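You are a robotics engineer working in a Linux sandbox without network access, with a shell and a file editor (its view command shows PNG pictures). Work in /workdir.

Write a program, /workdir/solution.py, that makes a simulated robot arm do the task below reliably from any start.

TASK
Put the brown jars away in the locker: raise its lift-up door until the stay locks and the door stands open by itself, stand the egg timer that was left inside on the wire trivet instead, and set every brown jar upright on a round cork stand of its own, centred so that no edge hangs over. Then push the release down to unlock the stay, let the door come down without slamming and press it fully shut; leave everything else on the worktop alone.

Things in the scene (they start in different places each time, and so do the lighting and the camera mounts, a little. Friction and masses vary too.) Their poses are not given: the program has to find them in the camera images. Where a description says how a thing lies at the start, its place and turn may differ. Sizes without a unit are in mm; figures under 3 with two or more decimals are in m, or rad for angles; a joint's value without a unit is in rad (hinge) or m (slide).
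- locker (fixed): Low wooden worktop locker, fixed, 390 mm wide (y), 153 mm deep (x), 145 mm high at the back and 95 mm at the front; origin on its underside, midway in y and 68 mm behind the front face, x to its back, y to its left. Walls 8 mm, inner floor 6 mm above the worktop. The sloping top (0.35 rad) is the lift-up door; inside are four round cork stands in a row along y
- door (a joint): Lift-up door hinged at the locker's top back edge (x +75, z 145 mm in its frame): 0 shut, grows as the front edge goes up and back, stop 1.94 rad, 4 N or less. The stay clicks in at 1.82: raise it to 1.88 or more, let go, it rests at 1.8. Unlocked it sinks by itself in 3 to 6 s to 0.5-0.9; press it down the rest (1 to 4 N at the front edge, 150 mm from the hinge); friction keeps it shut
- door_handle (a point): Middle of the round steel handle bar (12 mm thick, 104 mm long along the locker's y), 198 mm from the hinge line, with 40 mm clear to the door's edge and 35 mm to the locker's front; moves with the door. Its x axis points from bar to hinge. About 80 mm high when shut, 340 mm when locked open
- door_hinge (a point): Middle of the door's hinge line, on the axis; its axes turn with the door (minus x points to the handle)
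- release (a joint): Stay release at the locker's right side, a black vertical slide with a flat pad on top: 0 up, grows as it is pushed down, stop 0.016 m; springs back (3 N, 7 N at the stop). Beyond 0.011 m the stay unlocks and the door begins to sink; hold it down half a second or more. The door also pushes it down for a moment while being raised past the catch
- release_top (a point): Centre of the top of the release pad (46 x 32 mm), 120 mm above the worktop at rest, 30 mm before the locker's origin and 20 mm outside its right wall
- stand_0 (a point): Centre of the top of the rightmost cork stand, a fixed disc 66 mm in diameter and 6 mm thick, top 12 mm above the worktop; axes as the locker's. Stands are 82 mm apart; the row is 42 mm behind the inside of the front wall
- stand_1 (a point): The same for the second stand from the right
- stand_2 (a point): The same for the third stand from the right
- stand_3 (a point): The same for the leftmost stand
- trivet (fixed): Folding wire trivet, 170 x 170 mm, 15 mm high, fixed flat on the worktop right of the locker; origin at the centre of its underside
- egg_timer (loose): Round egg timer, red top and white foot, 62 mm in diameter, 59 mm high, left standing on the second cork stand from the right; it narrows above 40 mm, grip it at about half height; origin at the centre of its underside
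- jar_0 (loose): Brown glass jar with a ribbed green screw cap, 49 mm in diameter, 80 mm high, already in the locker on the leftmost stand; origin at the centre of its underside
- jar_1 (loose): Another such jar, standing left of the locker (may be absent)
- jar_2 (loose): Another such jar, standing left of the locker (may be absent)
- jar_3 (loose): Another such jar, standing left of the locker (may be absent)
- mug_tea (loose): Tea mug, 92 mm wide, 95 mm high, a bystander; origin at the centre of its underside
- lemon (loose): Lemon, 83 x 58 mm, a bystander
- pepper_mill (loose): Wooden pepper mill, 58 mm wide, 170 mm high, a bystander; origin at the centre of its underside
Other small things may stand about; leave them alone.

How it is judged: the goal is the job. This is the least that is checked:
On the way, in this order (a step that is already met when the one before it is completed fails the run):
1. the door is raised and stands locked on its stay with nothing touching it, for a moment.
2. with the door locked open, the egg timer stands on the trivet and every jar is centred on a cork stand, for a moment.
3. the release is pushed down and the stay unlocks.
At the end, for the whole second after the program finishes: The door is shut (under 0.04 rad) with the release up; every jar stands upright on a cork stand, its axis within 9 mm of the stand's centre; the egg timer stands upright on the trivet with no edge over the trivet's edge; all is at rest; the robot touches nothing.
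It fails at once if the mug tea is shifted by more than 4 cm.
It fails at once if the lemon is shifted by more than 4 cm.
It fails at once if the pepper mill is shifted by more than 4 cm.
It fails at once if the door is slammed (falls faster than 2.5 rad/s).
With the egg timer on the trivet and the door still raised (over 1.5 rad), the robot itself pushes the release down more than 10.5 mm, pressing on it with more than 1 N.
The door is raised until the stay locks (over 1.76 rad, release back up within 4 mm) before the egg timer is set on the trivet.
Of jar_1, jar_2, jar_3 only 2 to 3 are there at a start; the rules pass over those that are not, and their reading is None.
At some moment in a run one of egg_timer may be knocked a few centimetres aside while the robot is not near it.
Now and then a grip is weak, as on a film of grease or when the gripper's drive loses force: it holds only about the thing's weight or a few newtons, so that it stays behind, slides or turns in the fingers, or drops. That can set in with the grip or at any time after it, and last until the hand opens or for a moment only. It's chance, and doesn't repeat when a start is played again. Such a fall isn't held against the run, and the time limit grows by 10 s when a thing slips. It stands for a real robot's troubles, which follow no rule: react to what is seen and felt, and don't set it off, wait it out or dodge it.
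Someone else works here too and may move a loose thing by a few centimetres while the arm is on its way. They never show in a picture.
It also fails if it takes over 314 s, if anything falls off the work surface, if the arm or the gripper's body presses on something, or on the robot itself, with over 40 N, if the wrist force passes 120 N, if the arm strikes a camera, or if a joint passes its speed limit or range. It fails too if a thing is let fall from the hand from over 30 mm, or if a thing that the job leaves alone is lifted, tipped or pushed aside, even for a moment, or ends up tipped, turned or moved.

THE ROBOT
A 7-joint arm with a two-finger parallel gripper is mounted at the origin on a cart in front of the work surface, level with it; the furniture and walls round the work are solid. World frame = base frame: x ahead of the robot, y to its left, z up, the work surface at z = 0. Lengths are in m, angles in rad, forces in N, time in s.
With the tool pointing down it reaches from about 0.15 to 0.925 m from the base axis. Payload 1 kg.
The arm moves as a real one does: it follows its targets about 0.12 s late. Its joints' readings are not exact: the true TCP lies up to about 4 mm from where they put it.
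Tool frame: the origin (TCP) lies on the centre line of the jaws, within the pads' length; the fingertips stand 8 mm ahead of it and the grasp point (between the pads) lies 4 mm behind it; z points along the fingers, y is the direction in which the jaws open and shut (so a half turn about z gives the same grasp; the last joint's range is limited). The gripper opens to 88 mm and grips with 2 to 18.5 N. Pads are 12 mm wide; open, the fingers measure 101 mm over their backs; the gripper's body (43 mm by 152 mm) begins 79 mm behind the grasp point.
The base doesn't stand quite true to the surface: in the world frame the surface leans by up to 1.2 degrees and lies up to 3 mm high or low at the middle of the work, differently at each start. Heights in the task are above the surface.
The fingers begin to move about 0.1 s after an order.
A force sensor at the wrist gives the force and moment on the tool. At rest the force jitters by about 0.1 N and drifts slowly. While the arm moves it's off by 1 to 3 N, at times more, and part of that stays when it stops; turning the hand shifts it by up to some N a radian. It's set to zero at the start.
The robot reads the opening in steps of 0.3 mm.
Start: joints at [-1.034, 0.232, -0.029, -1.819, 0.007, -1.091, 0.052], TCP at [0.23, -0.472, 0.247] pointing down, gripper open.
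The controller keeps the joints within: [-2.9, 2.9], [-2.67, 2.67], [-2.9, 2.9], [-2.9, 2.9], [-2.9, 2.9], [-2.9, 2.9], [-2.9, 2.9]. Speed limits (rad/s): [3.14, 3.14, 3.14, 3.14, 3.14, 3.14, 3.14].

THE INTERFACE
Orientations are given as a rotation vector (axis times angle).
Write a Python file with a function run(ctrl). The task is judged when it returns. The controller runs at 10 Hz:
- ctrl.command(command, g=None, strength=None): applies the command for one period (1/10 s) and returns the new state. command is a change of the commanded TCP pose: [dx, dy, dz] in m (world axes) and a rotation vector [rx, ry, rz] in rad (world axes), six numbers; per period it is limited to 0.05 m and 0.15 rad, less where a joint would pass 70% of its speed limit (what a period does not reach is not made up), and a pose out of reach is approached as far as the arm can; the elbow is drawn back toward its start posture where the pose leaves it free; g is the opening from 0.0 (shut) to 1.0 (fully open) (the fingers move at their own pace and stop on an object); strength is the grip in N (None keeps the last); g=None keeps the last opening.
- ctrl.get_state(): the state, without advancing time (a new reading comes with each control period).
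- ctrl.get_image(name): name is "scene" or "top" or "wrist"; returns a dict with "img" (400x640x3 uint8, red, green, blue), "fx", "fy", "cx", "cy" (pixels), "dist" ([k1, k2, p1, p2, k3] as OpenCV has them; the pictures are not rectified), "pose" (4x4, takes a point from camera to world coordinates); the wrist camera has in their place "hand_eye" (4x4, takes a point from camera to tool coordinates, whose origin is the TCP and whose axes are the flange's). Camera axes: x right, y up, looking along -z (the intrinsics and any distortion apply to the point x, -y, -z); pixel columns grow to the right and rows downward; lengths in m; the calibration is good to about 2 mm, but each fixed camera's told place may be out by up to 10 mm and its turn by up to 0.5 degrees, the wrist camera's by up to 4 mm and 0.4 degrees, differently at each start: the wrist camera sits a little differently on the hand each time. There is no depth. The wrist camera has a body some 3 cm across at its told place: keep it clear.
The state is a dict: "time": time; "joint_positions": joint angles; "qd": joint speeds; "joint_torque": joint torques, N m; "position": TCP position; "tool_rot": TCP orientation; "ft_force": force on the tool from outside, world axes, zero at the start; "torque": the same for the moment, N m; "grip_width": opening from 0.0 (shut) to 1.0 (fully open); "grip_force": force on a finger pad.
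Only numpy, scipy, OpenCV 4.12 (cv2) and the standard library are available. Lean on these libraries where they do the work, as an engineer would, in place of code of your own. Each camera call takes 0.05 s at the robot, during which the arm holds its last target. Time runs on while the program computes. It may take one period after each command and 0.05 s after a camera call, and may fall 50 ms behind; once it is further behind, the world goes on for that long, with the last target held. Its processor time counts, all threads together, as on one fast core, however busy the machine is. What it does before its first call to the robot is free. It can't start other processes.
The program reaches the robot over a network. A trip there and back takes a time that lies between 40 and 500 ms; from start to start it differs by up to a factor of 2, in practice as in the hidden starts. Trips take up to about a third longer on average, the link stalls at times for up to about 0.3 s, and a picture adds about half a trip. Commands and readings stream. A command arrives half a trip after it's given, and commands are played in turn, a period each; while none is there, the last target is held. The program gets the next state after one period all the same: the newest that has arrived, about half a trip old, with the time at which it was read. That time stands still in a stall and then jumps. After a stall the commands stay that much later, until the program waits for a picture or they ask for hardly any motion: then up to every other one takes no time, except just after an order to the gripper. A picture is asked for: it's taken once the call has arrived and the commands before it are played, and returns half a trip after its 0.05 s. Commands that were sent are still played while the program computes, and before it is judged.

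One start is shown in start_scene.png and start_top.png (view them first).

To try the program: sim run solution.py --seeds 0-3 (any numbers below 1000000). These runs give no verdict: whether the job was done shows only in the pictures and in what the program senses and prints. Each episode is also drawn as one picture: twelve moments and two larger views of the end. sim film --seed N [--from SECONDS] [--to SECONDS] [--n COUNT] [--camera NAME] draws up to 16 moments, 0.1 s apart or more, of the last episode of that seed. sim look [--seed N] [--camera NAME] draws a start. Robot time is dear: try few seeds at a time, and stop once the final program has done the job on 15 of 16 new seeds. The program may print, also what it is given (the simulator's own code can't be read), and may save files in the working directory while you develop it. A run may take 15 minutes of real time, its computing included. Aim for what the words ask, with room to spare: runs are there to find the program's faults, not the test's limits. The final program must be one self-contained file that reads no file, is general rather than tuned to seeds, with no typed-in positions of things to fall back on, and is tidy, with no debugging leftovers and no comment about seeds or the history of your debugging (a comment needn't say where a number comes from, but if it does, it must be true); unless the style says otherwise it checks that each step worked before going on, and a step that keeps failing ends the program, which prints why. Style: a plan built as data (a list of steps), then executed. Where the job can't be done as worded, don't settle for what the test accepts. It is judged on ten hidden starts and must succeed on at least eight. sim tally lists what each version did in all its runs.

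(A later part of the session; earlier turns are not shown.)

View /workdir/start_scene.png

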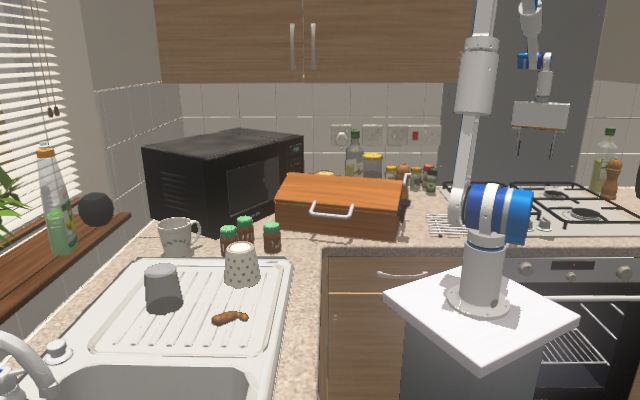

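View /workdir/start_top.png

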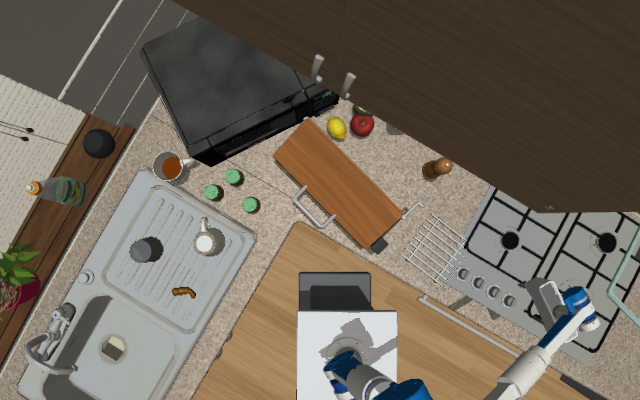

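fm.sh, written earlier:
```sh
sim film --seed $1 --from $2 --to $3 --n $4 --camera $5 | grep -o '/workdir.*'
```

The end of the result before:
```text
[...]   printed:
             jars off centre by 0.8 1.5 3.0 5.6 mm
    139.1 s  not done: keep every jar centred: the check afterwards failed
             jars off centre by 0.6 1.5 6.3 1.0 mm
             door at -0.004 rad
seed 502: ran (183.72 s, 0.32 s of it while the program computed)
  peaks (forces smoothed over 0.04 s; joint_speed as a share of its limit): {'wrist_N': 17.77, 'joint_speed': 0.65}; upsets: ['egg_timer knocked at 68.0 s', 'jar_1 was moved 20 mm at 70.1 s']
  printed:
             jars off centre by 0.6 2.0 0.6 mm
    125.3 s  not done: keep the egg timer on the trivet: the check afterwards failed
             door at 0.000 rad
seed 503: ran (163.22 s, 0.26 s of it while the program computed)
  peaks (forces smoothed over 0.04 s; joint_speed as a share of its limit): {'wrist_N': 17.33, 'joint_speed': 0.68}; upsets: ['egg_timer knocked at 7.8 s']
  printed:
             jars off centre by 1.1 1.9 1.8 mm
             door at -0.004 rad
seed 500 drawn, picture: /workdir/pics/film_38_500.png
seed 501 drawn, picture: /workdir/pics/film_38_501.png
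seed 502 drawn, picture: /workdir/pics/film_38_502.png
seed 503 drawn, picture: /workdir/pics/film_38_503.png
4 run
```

```bash
cd /workdir && sed -n '/seed 501: ran/,/seed 502: ran/p' f1.txt | cut -c1-150; cat fm.sh; cp $(sh fm.sh 501 134.5 139.2 12 wrist | grep -o '/workdir\S*' | head -1) m.png; cp $(sh fm.sh 501 139 166 16 wrist | grep -o '/workdir\S*' | head -1) m1.png
```

View /workdir/m.png

View /workdir/m1.png

```text
seed 501: ran (212.73 s, 0.62 s of it while the program computed)
  peaks (forces smoothed over 0.04 s; joint_speed as a share of its limit): {'wrist_N': 19.46, 'joint_speed': 0.65}; upsets: ['egg_timer knocked at 33
  printed:
      3.2 s  done: measure the trivet
     13.5 s  done: measure the locker
     36.5 s  done: raise the door until it locks
     63.4 s  done: stand the egg timer on the trivet
     90.3 s  done: get 2 jars on stands
    112.7 s  done: get 3 jars on stands
    135.3 s  done: get 4 jars on stands
             jars off centre by 0.8 1.5 3.0 5.6 mm
    139.1 s  not done: keep every jar centred: the check afterwards failed
             jars off centre by 0.6 1.5 6.3 1.0 mm
    164.7 s  done: keep every jar centred
    173.6 s  done: keep the egg timer on the trivet
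    191.6 s  done: unlock the stay
             door at -0.004 rad
    201.8 s  done: press the door shut
    211.4 s  done: leave the egg timer on the trivet
seed 502: ran (183.72 s, 0.32 s of it while the program computed)
sim film --seed $1 --from $2 --to $3 --n $4 --camera $5 | grep -o '/workdir.*'
```

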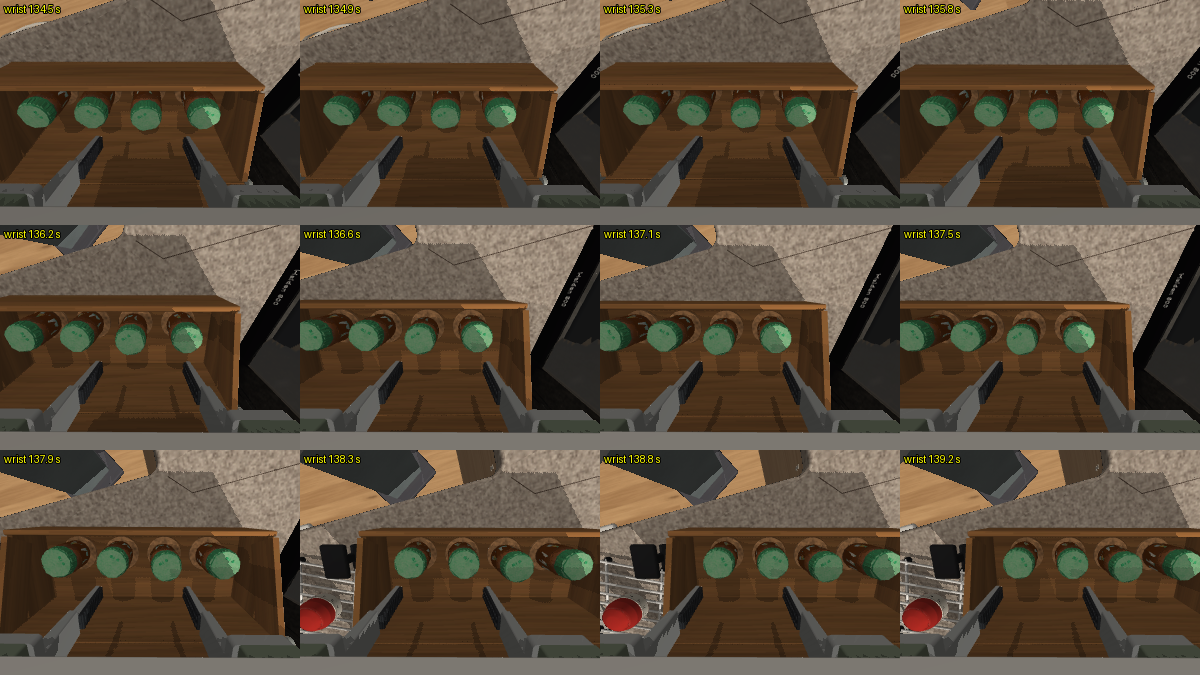

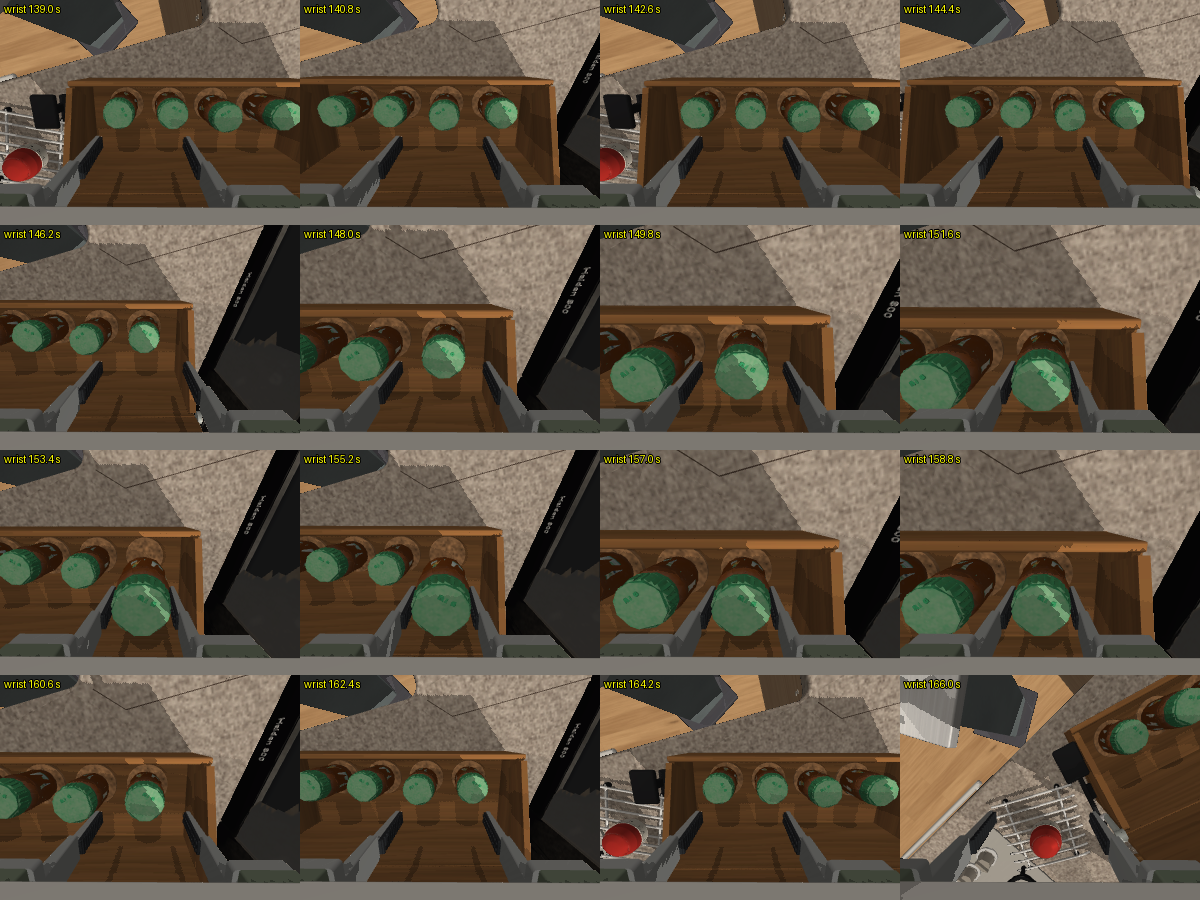

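```bash
cd /workdir && python3 - <<'E'
import subprocess,cv2,numpy as np
r=[]
for t in(137.3,138.9,147.2,162.6,164.5,149.5):
    p=subprocess.run(f'sh fm.sh 501 {t} {t+.1:.1f} 1 wrist',shell=True,capture_output=True,text=True).stdout.split()[0]
    im=cv2.imread(p);r.append(cv2.resize(im[130:330,:600],None,fx=1.6,fy=1.6,interpolation=cv2.INTER_CUBIC))
m=np.hstack([np.vstack(r[:3]),np.vstack(r[3:])]);cv2.imwrite('m.png',(255*(m/255)**.7).astype('u1'))
E
```

View /workdir/m.png

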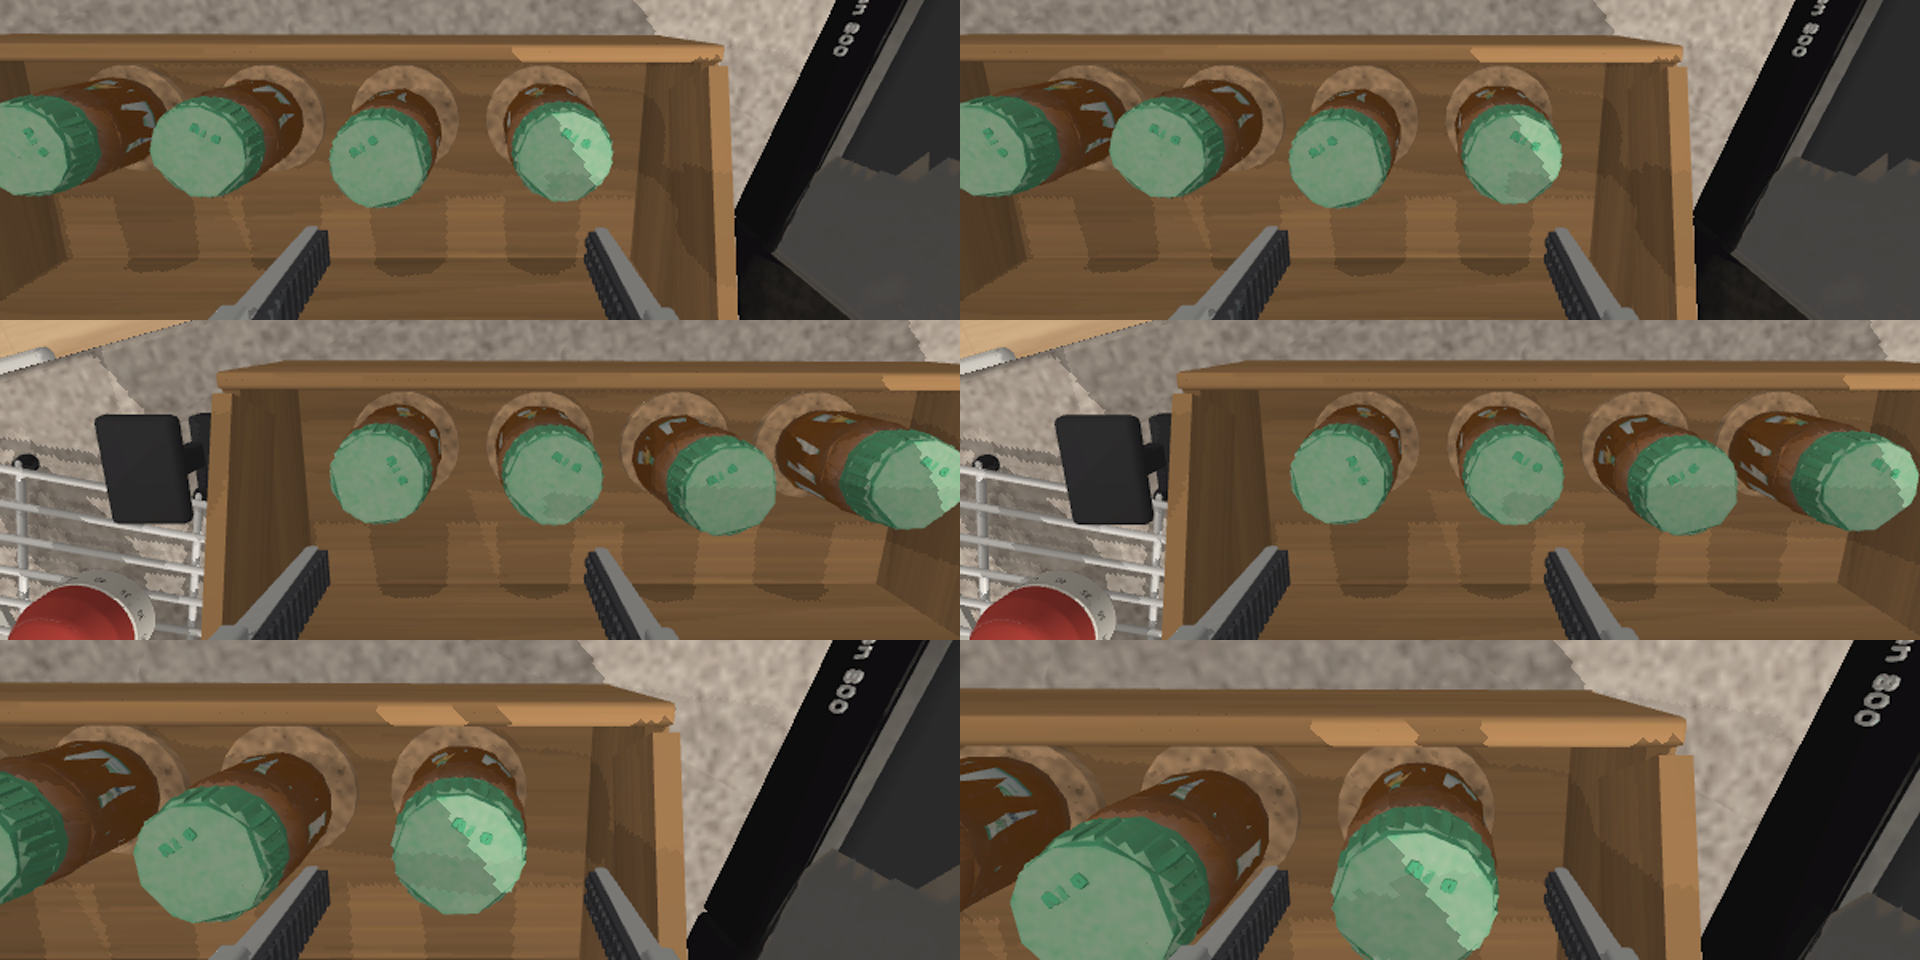

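```bash
cd /workdir && sim run solution.py --seeds 504-507 > f2.txt 2>&1; grep -v ' s  done' f2.txt | cut -c1-260
```

```text
seed 504: ran (196.45 s, 0.2 s of it while the program computed)
  peaks (forces smoothed over 0.04 s; joint_speed as a share of its limit): {'wrist_N': 18.54, 'joint_speed': 0.68}; upsets: ['egg_timer knocked at 33.5 s']
  printed:
    123.4 s  not done: get 4 jars on stands: the jar stayed behind
             jars off centre by 1.4 1.2 1.2 3.3 mm
             door at 0.000 rad
seed 505: ran (195.93 s, 0.23 s of it while the program computed)
  peaks (forces smoothed over 0.04 s; joint_speed as a share of its limit): {'wrist_N': 18.9, 'joint_speed': 0.69}; upsets: ['egg_timer knocked at 19.9 s']
  printed:
     49.6 s  not done: stand the egg timer on the trivet: the egg timer stayed behind
     64.8 s  not done: stand the egg timer on the trivet: the egg timer stayed behind
             jars off centre by 0.9 1.4 2.3 mm
             door at 0.004 rad
seed 506: ran (169.59 s, 0.19 s of it while the program computed)
  peaks (forces smoothed over 0.04 s; joint_speed as a share of its limit): {'wrist_N': 18.58, 'joint_speed': 0.65}; upsets: ['jar_1 was moved 34 mm at 11.7 s', 'egg_timer knocked at 13.0 s']
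  printed:
             jars off centre by 1.1 1.4 0.6 mm
             door at 0.004 rad
seed 507: ran (192.57 s, 0.33 s of it while the program computed)
  peaks (forces smoothed over 0.04 s; joint_speed as a share of its limit): {'wrist_N': 18.15, 'joint_speed': 0.67}; upsets: ['egg_timer knocked at 35.8 s']
  printed:
             jars off centre by 0.9 6.0 1.6 mm
    116.6 s  not done: keep every jar centred: the check afterwards failed
             jars off centre by 0.6 0.7 2.0 mm
             door at 0.000 rad
seed 504 drawn, picture: /workdir/pics/film_42_504.png
seed 505 drawn, picture: /workdir/pics/film_42_505.png
seed 506 drawn, picture: /workdir/pics/film_42_506.png
seed 507 drawn, picture: /workdir/pics/film_42_507.png
4 run
```

```bash
cd /workdir && python3 - <<'E'
import subprocess,cv2,numpy as np
r=[]
for a in('505 44.5 49.5 8','505 59.5 64.7 8','504 118 123.3 8','507 104 116 8'):
    p=subprocess.run(f'sh fm.sh {a} wrist',shell=True,capture_output=True,text=True).stdout.split()[0]
    r.append(cv2.imread(p))
cv2.imwrite('m.png',cv2.resize(np.vstack(r),None,fx=1.1,fy=1.1))
E
sed -n '/seed 507: ran/,/drawn/p' f2.txt | cut -c1-100
```

View /workdir/m.png

```text
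seed 507: ran (192.57 s, 0.33 s of it while the program computed)
  peaks (forces smoothed over 0.04 s; joint_speed as a share of its limit): {'wrist_N': 18.15, 'join
  printed:
      2.8 s  done: measure the trivet
     13.1 s  done: measure the locker
     35.9 s  done: raise the door until it locks
     62.1 s  done: stand the egg timer on the trivet
     91.3 s  done: get 2 jars on stands
    113.0 s  done: get 3 jars on stands
             jars off centre by 0.9 6.0 1.6 mm
    116.6 s  not done: keep every jar centred: the check afterwards failed
             jars off centre by 0.6 0.7 2.0 mm
    144.7 s  done: keep every jar centred
    153.5 s  done: keep the egg timer on the trivet
    171.2 s  done: unlock the stay
             door at 0.000 rad
    181.8 s  done: press the door shut
    191.2 s  done: leave the egg timer on the trivet
seed 504 drawn, picture: /workdir/pics/film_42_504.png
```

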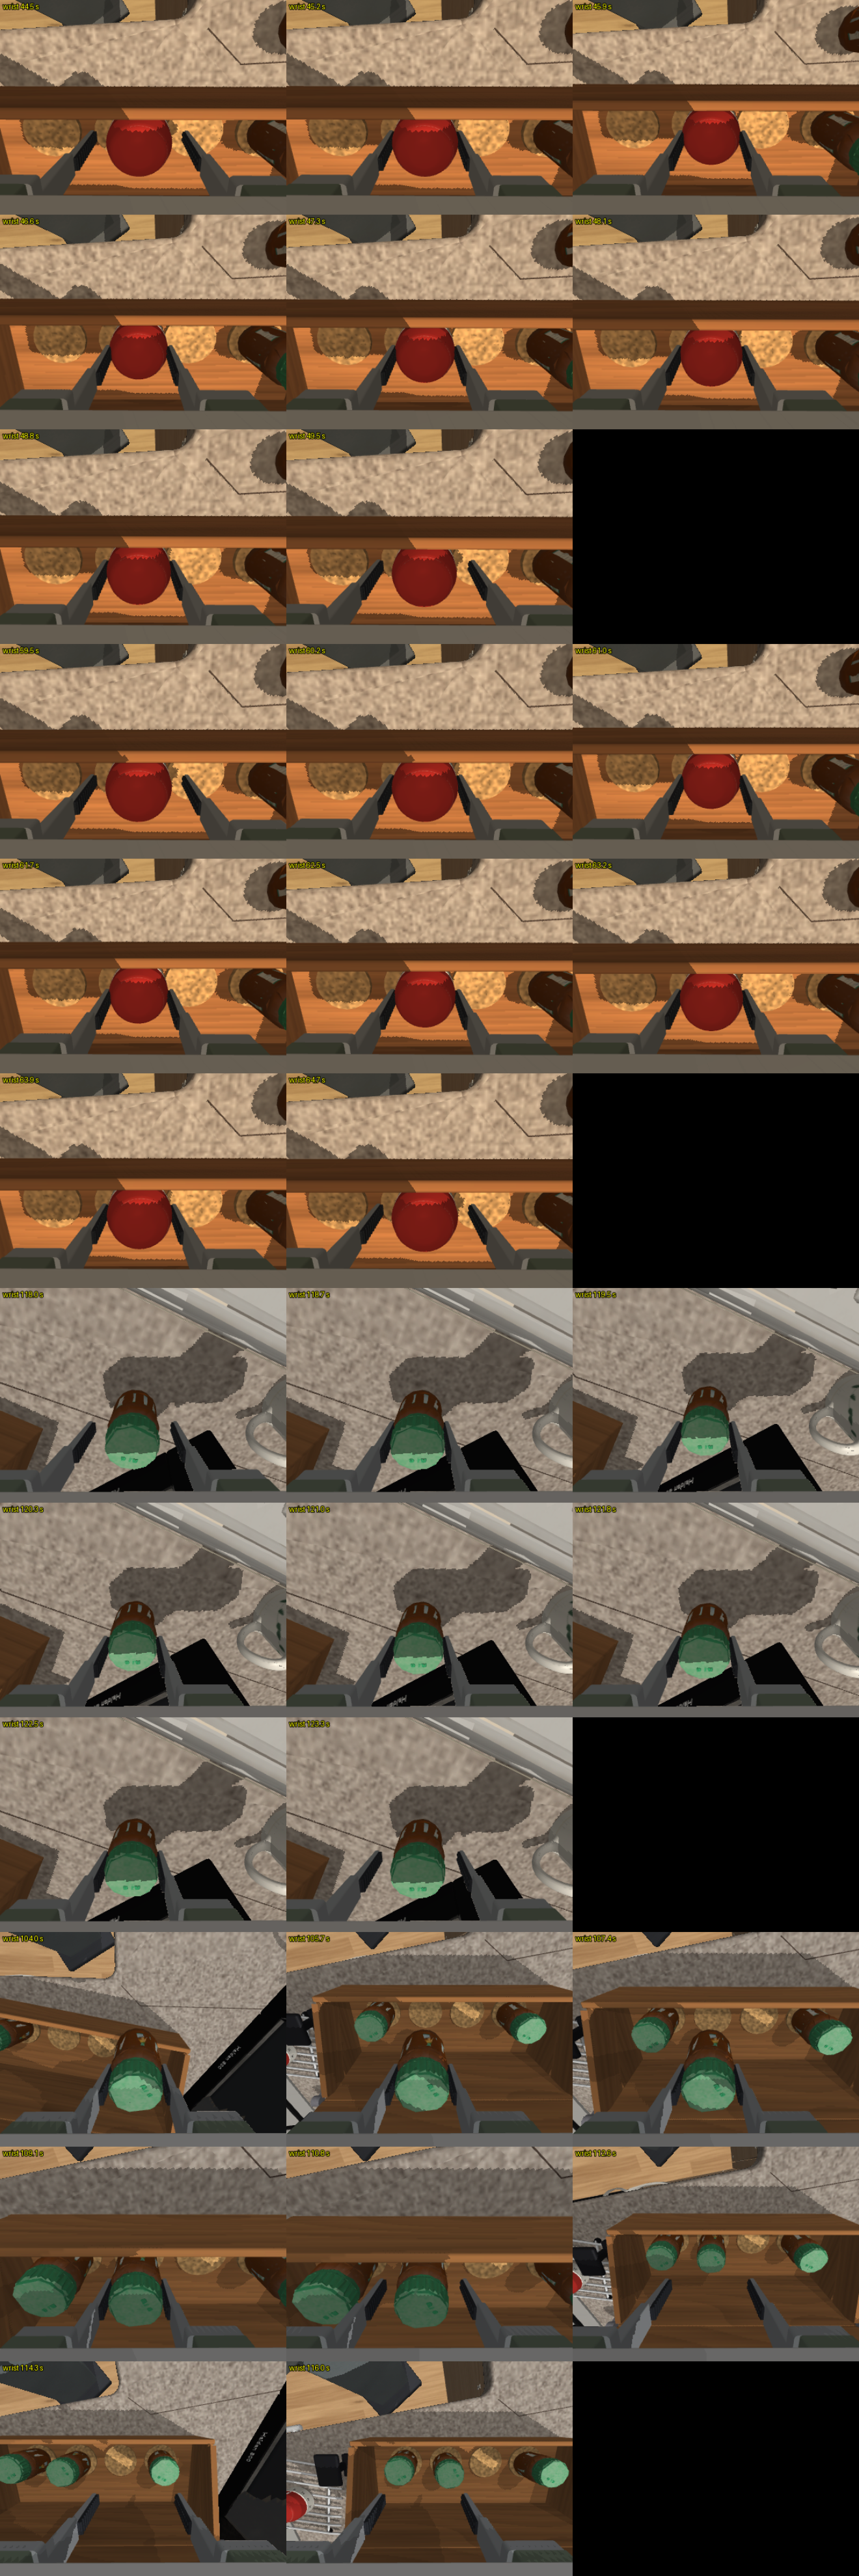

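```bash
cd /workdir && sim run solution.py --seeds 508-511 > f3.txt 2>&1; grep -v ' s  done' f3.txt | cut -c1-260
```

```text
seed 508: ran (185.37 s, 0.33 s of it while the program computed)
  peaks (forces smoothed over 0.04 s; joint_speed as a share of its limit): {'wrist_N': 21.94, 'joint_speed': 0.65}; upsets: ['jar_1 was moved 34 mm at 73.8 s']
  printed:
             jars off centre by 0.5 0.9 1.3 2.5 mm
             door at -0.004 rad
seed 509: ran (185.32 s, 0.34 s of it while the program computed)
  peaks (forces smoothed over 0.04 s; joint_speed as a share of its limit): {'wrist_N': 18.86, 'joint_speed': 0.65}; upsets: ['egg_timer knocked at 20.0 s']
  printed:
             jars off centre by 0.7 1.1 0.9 3.7 mm
             door at 0.004 rad
seed 510: ran (163.26 s, 0.26 s of it while the program computed)
  peaks (forces smoothed over 0.04 s; joint_speed as a share of its limit): {'wrist_N': 22.99, 'joint_speed': 0.65}; upsets: ['egg_timer knocked at 34.5 s']
  printed:
             jars off centre by 0.6 1.4 3.6 mm
             door at 0.000 rad
seed 511: ran (212.59 s, 0.47 s of it while the program computed)
  peaks (forces smoothed over 0.04 s; joint_speed as a share of its limit): {'wrist_N': 18.19, 'joint_speed': 0.62}
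  printed:
     80.3 s  not done: get 2 jars on stands: the jar stayed behind
    138.1 s  not done: get 4 jars on stands: the jar stayed behind
             jars off centre by 1.0 1.3 1.0 3.8 mm
             door at 0.000 rad
seed 508 drawn, picture: /workdir/pics/film_46_508.png
seed 509 drawn, picture: /workdir/pics/film_46_509.png
seed 510 drawn, picture: /workdir/pics/film_46_510.png
seed 511 drawn, picture: /workdir/pics/film_46_511.png
4 run
```

```bash
cd /workdir && sim run solution.py --seeds 512-515 > f4.txt 2>&1; grep -v ' s  done' f4.txt | cut -c1-260; sim tally | tail -3; md5sum solution.py
```

```text
seed 512: ran (218.42 s, 0.37 s of it while the program computed)
  peaks (forces smoothed over 0.04 s; joint_speed as a share of its limit): {'wrist_N': 15.77, 'joint_speed': 0.69}; upsets: ['egg_timer knocked at 69.9 s']
  printed:
             jars off centre by 0.6 1.8 1.8 3.1 mm
             door at 0.004 rad
seed 513: ran (183.23 s, 0.38 s of it while the program computed)
  peaks (forces smoothed over 0.04 s; joint_speed as a share of its limit): {'wrist_N': 17.79, 'joint_speed': 0.66}; upsets: ['jar_1 was moved 31 mm at 11.9 s']
  printed:
    107.7 s  not done: get 3 jars on stands: the jar stayed behind
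             jars off centre by 0.7 0.5 1.3 mm
             door at -0.004 rad
seed 514: ran (164.47 s, 0.22 s of it while the program computed)
  peaks (forces smoothed over 0.04 s; joint_speed as a share of its limit): {'wrist_N': 19.39, 'joint_speed': 0.65}
  printed:
             jars off centre by 0.1 1.7 2.9 mm
             door at 0.000 rad
seed 515: ran (187.22 s, 0.41 s of it while the program computed)
  peaks (forces smoothed over 0.04 s; joint_speed as a share of its limit): {'wrist_N': 15.71, 'joint_speed': 0.69}; upsets: ['egg_timer knocked at 32.2 s']
  printed:
             jars off centre by 1.0 0.7 1.1 1.8 mm
             door at 0.000 rad
seed 512 drawn, picture: /workdir/pics/film_50_512.png
seed 513 drawn, picture: /workdir/pics/film_50_513.png
seed 514 drawn, picture: /workdir/pics/film_50_514.png
seed 515 drawn, picture: /workdir/pics/film_50_515.png
4 run
version 17, dev.py: 2 runs, on seeds 301-302; peak wrist force 11 N, highest fall 0 mm, largest shift of a thing to be left alone 1 mm
version 18, dev.py: 4 runs, on seeds 300-302,435; peak wrist force 21 N, highest fall 0 mm, largest shift of a thing to be left alone 1 mm
version 19, solution.py as it stands: 16 runs, on seeds 500-515; peak wrist force 23 N, highest fall 0 mm, largest shift of a thing to be left alone 1 mm
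1d4a37558e0ae3b9b41f8199ff8730ee  solution.py
```

```bash
cd /workdir && cat > ver2.py <<'E'
import subprocess,cv2,numpy as np,re
from concurrent.futures import ThreadPoolExecutor as P
T=''.join(open(f'f{i}.txt').read() for i in(1,2,3,4))
def row(b):
    seed=b[:3];e=float(re.search(r'ran \(([\d.]+)',b)[1]);t=float(re.findall(r'([\d.]+) s  done: keep every',b)[-1]);r=[]
    for tt,cam in((t-1.8,'wrist'),(t-.1,'wrist'),(e-1.2,'wrist'),(e-.2,'top')):
        p=subprocess.run(f'sh fm.sh {seed} {tt:.1f} {tt+.1:.1f} 1 {cam}',shell=True,capture_output=True,text=True).stdout.split()[0]
        im=cv2.imread(p)[:,:600];im=im[110:345,60:540] if cam=='wrist' else cv2.resize(im[90:320,90:560],(480,235));r.append(im.copy())
    cv2.putText(r[0],seed,(4,228),0,.8,(0,255,255),2);return np.hstack(r)
rows=[row(b) for b in re.split(r'seed (?=\d+: ran)',T)[1:]]
for k in(0,1):cv2.imwrite(f'v{k}.png',np.vstack(rows[8*k:8*k+8]))
E
python3 ver2.py; sed -n '/seed 512: ran/,/seed 513/p' f4.txt | cut -c1-80
```

View /workdir/v0.png

View /workdir/v1.png

```text
seed 512: ran (218.42 s, 0.37 s of it while the program computed)
  peaks (forces smoothed over 0.04 s; joint_speed as a share of its limit): {'wr
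  printed:
      2.9 s  done: measure the trivet
     13.3 s  done: measure the locker
     36.7 s  done: raise the door until it locks
     65.0 s  done: stand the egg timer on the trivet
     94.4 s  done: get 2 jars on stands
    115.9 s  done: get 3 jars on stands
    138.8 s  done: get 4 jars on stands
             jars off centre by 0.6 1.8 1.8 3.1 mm
    141.9 s  done: keep every jar centred
    178.5 s  done: keep the egg timer on the trivet
    197.3 s  done: unlock the stay
             door at 0.004 rad
    207.5 s  done: press the door shut
    217.0 s  done: leave the egg timer on the trivet
seed 513: ran (183.23 s, 0.38 s of it while the program computed)
```

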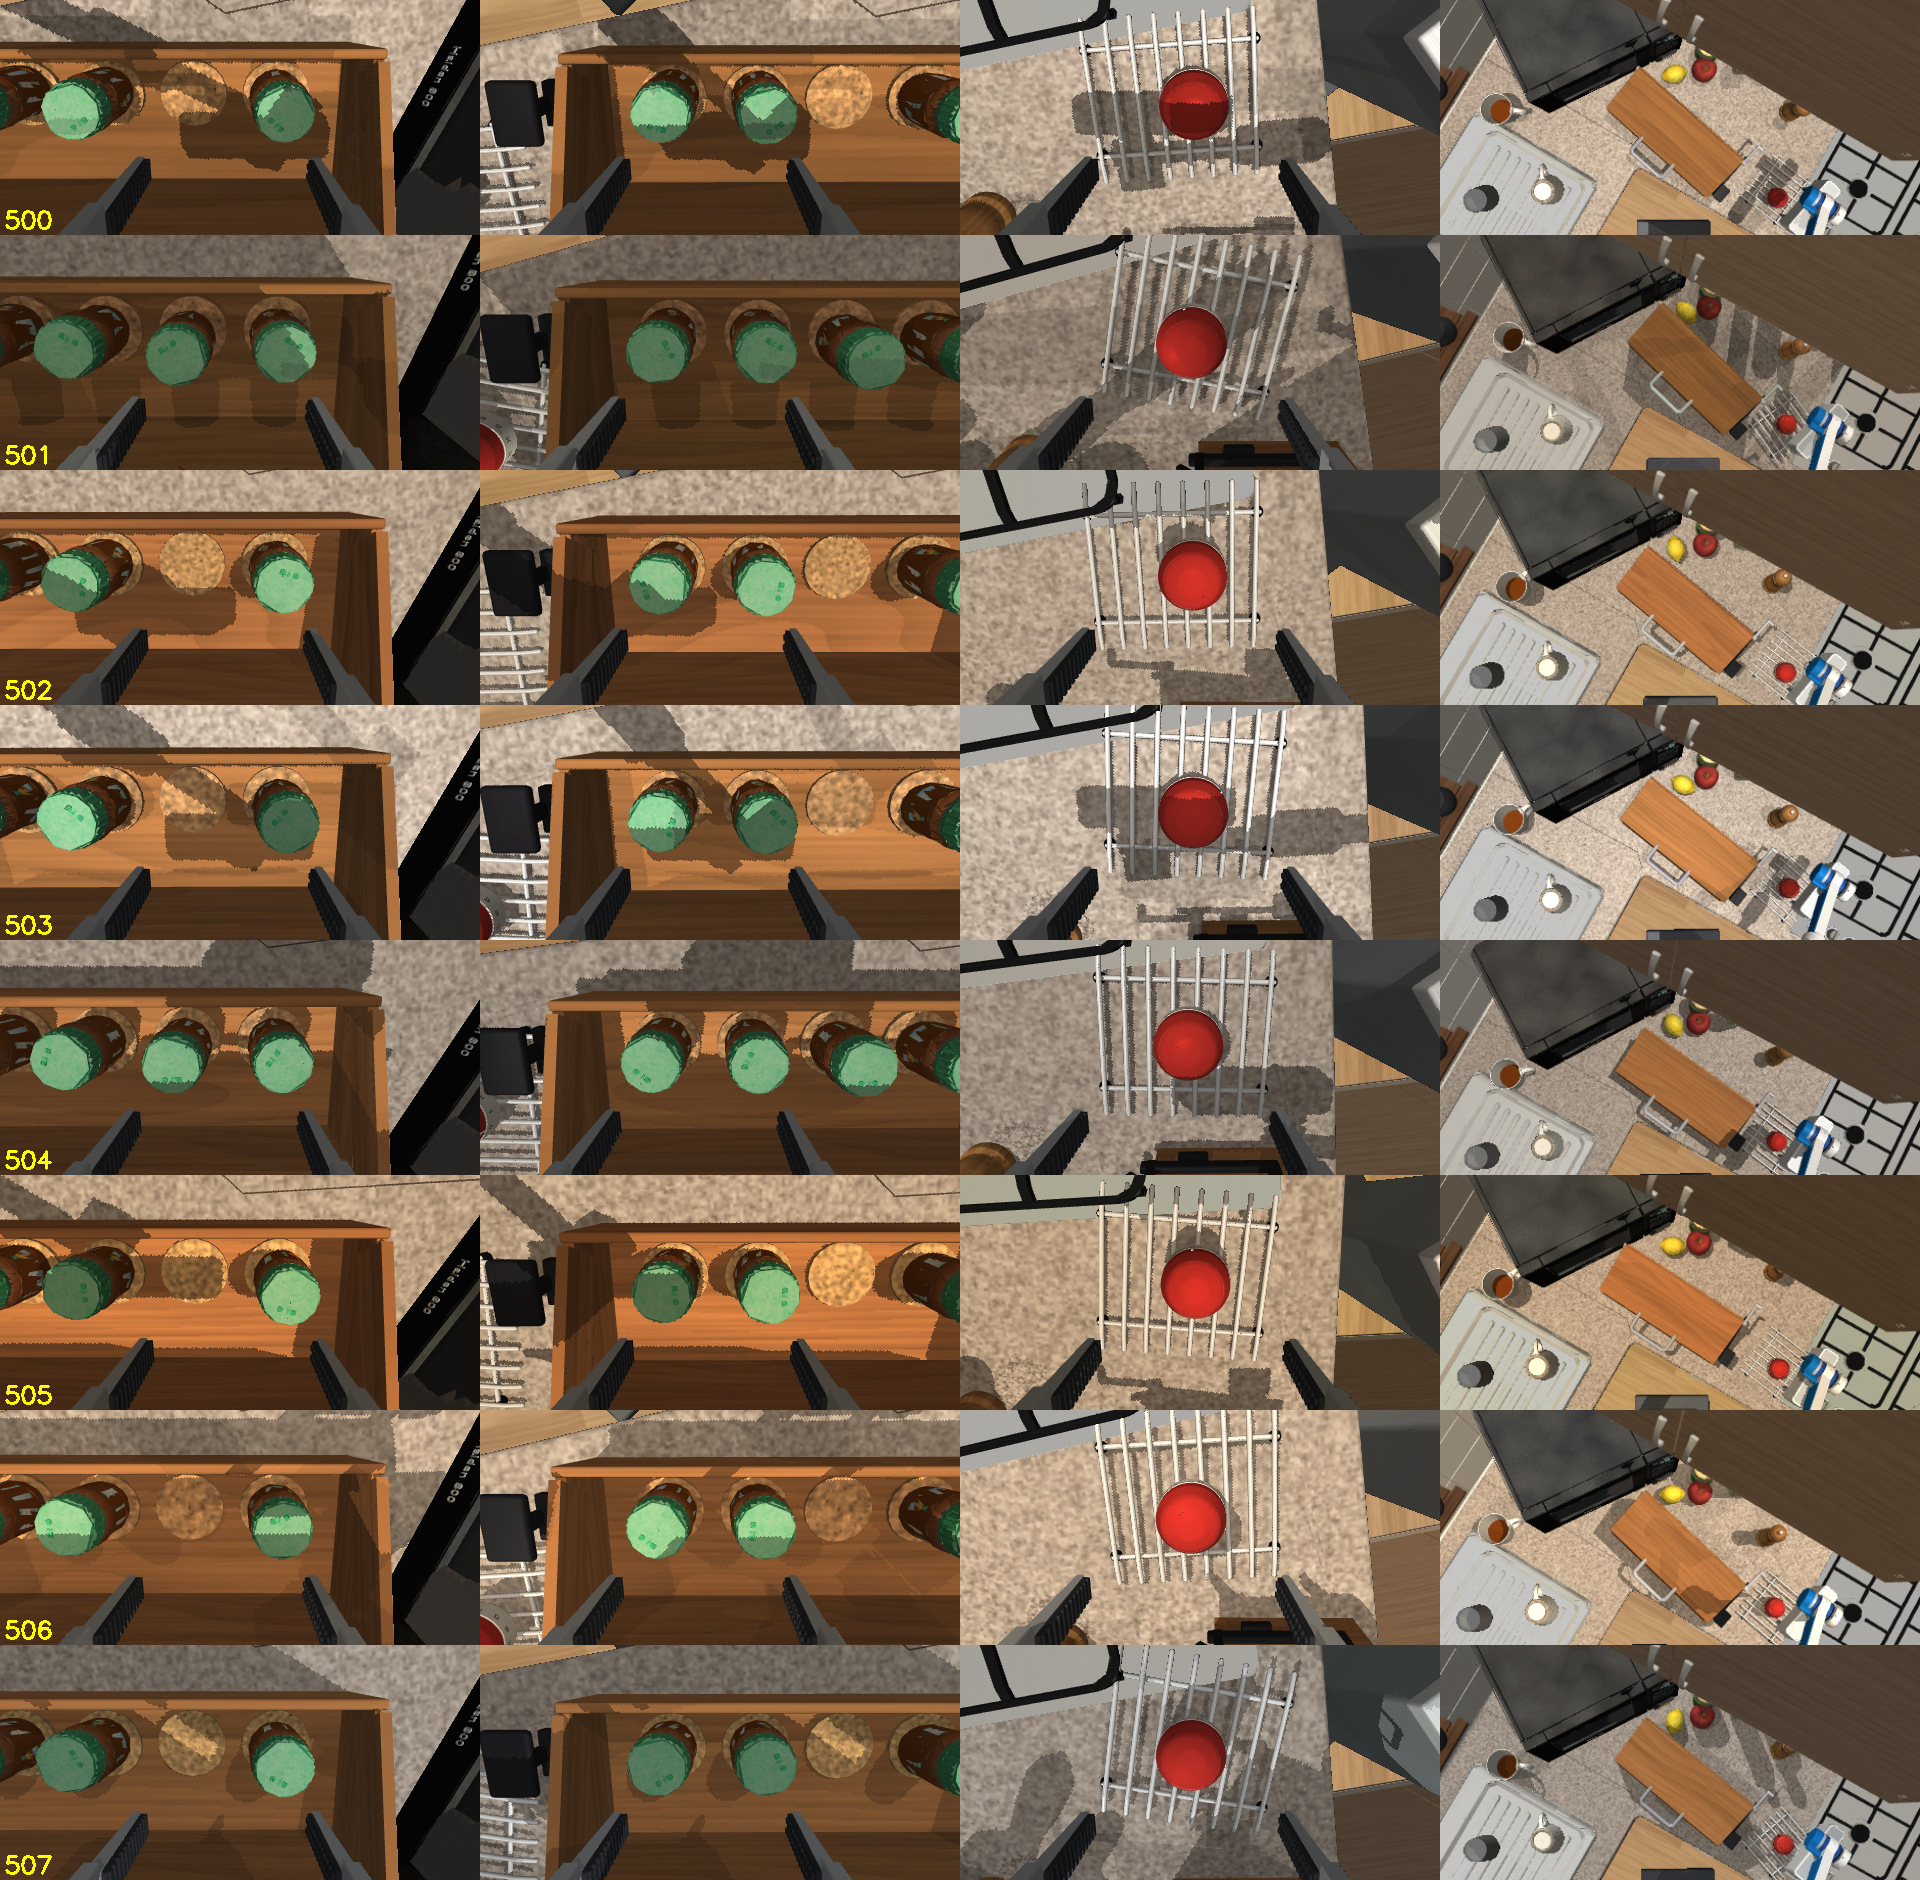

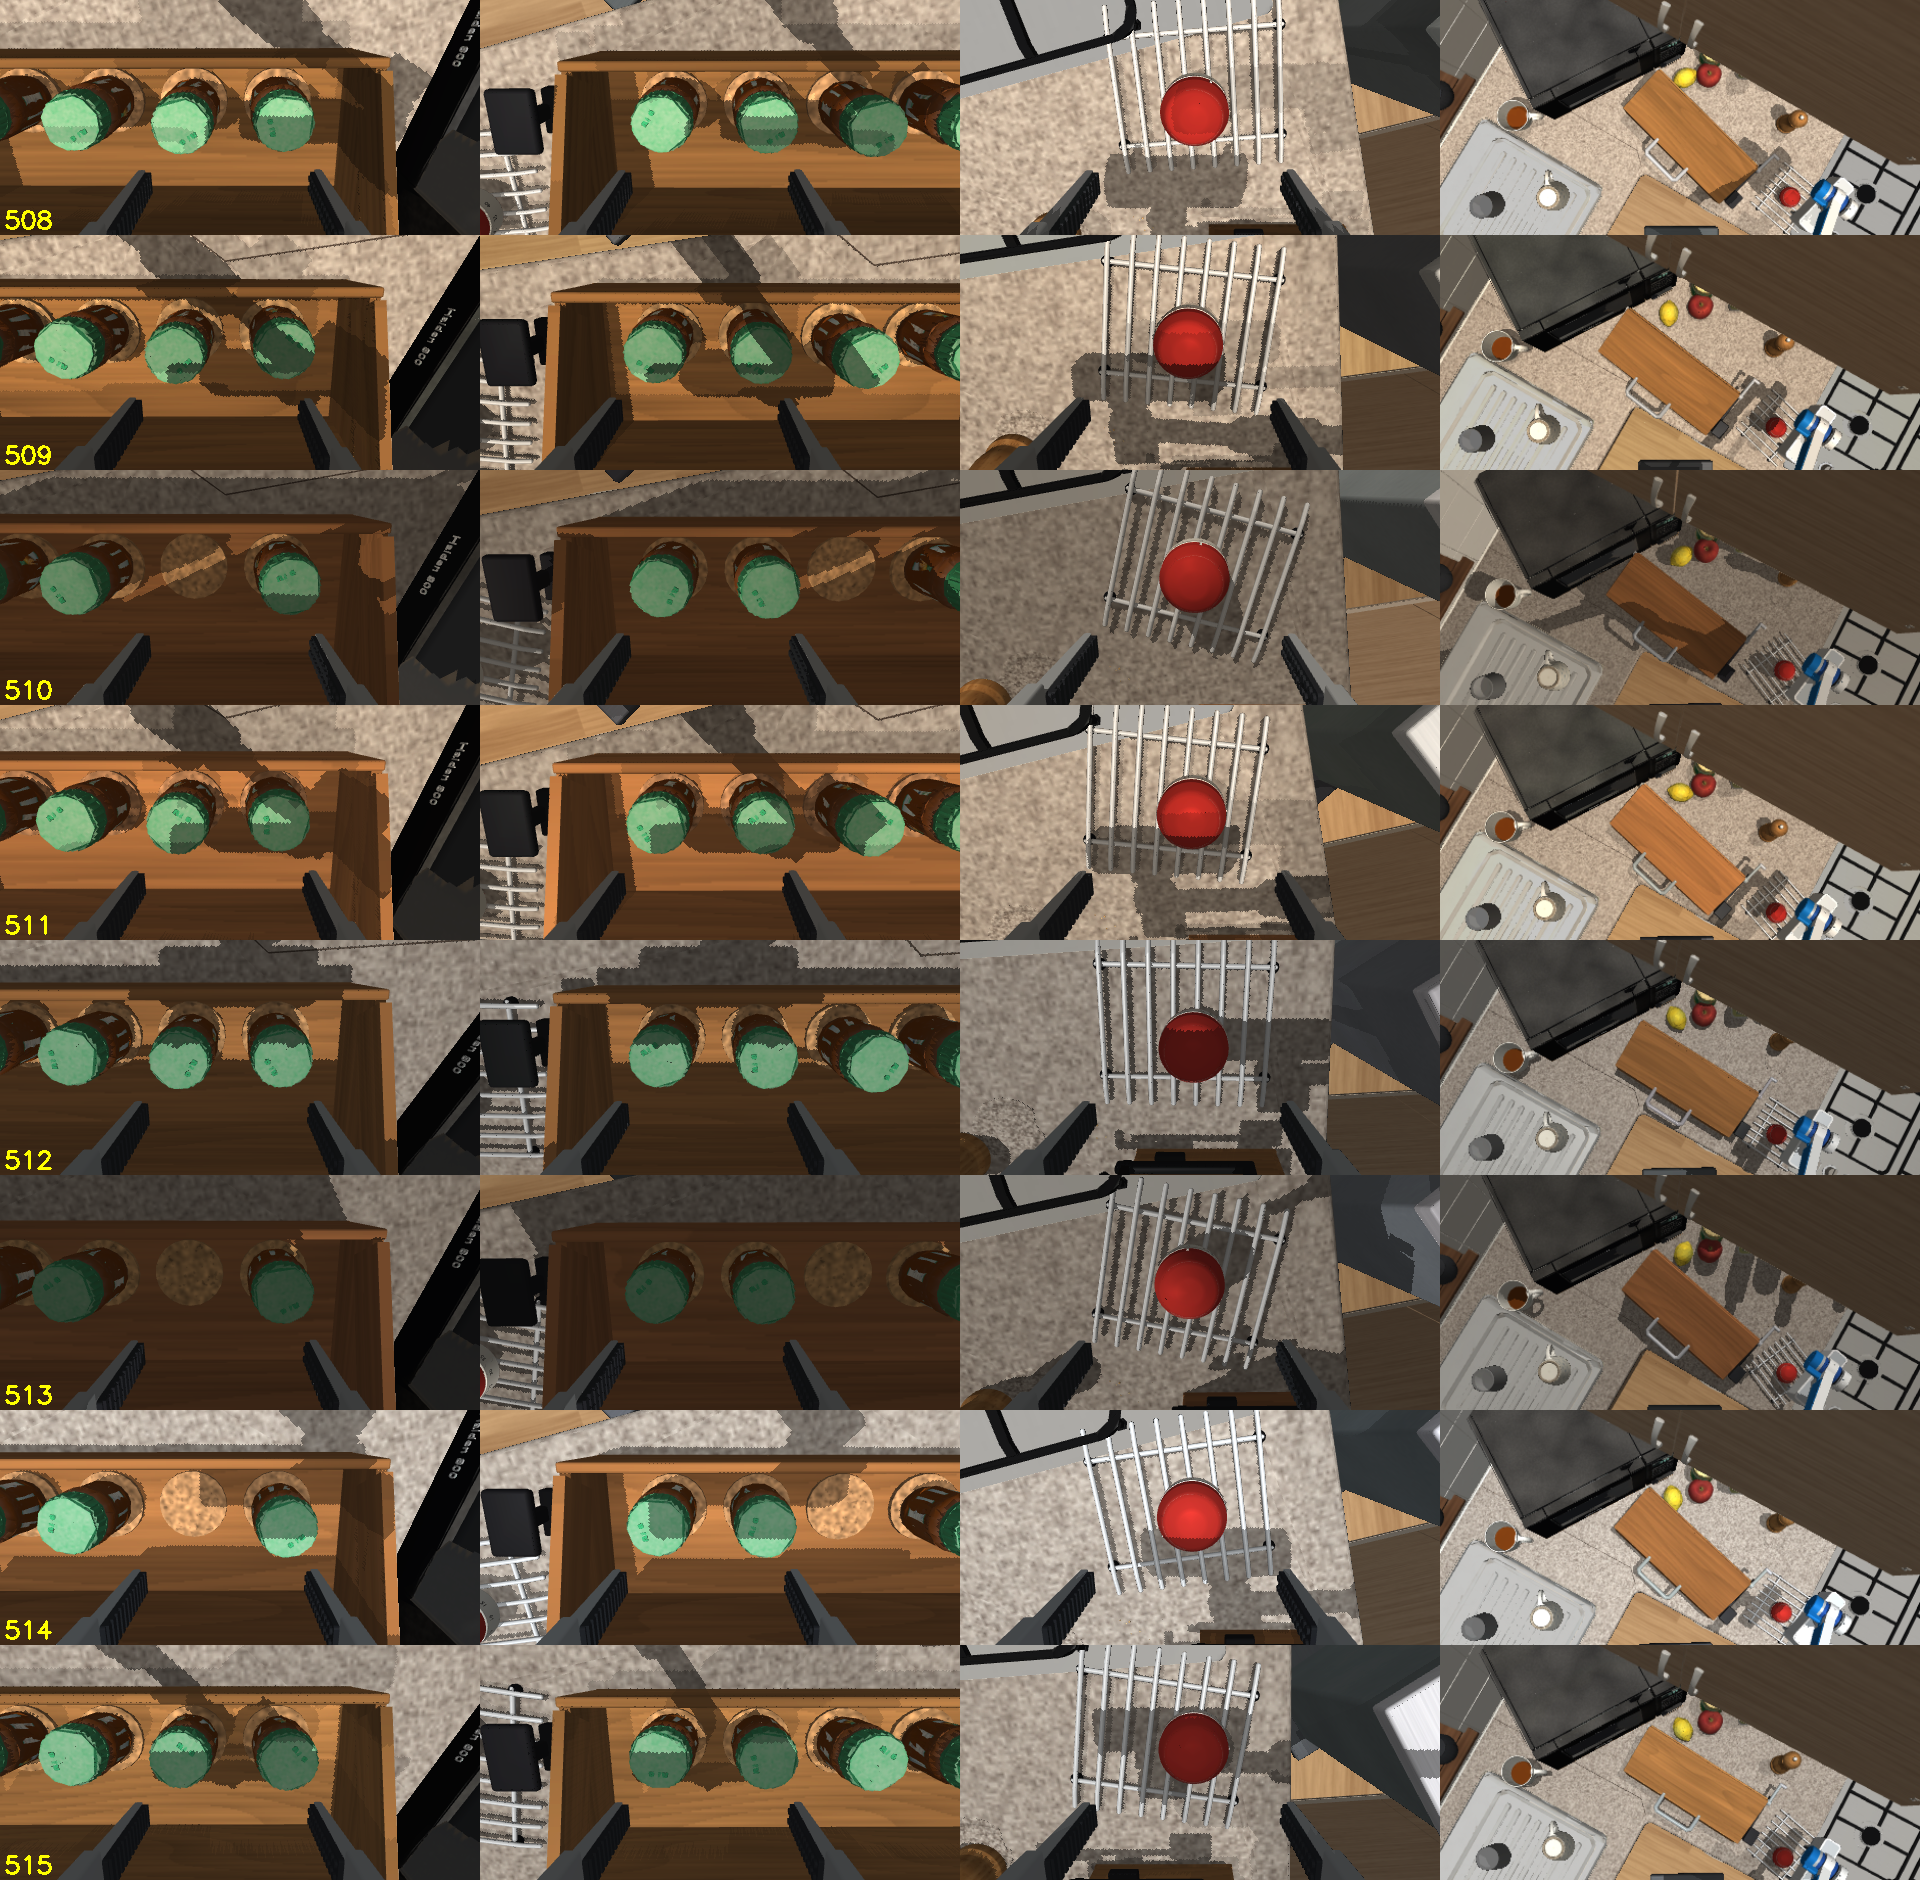

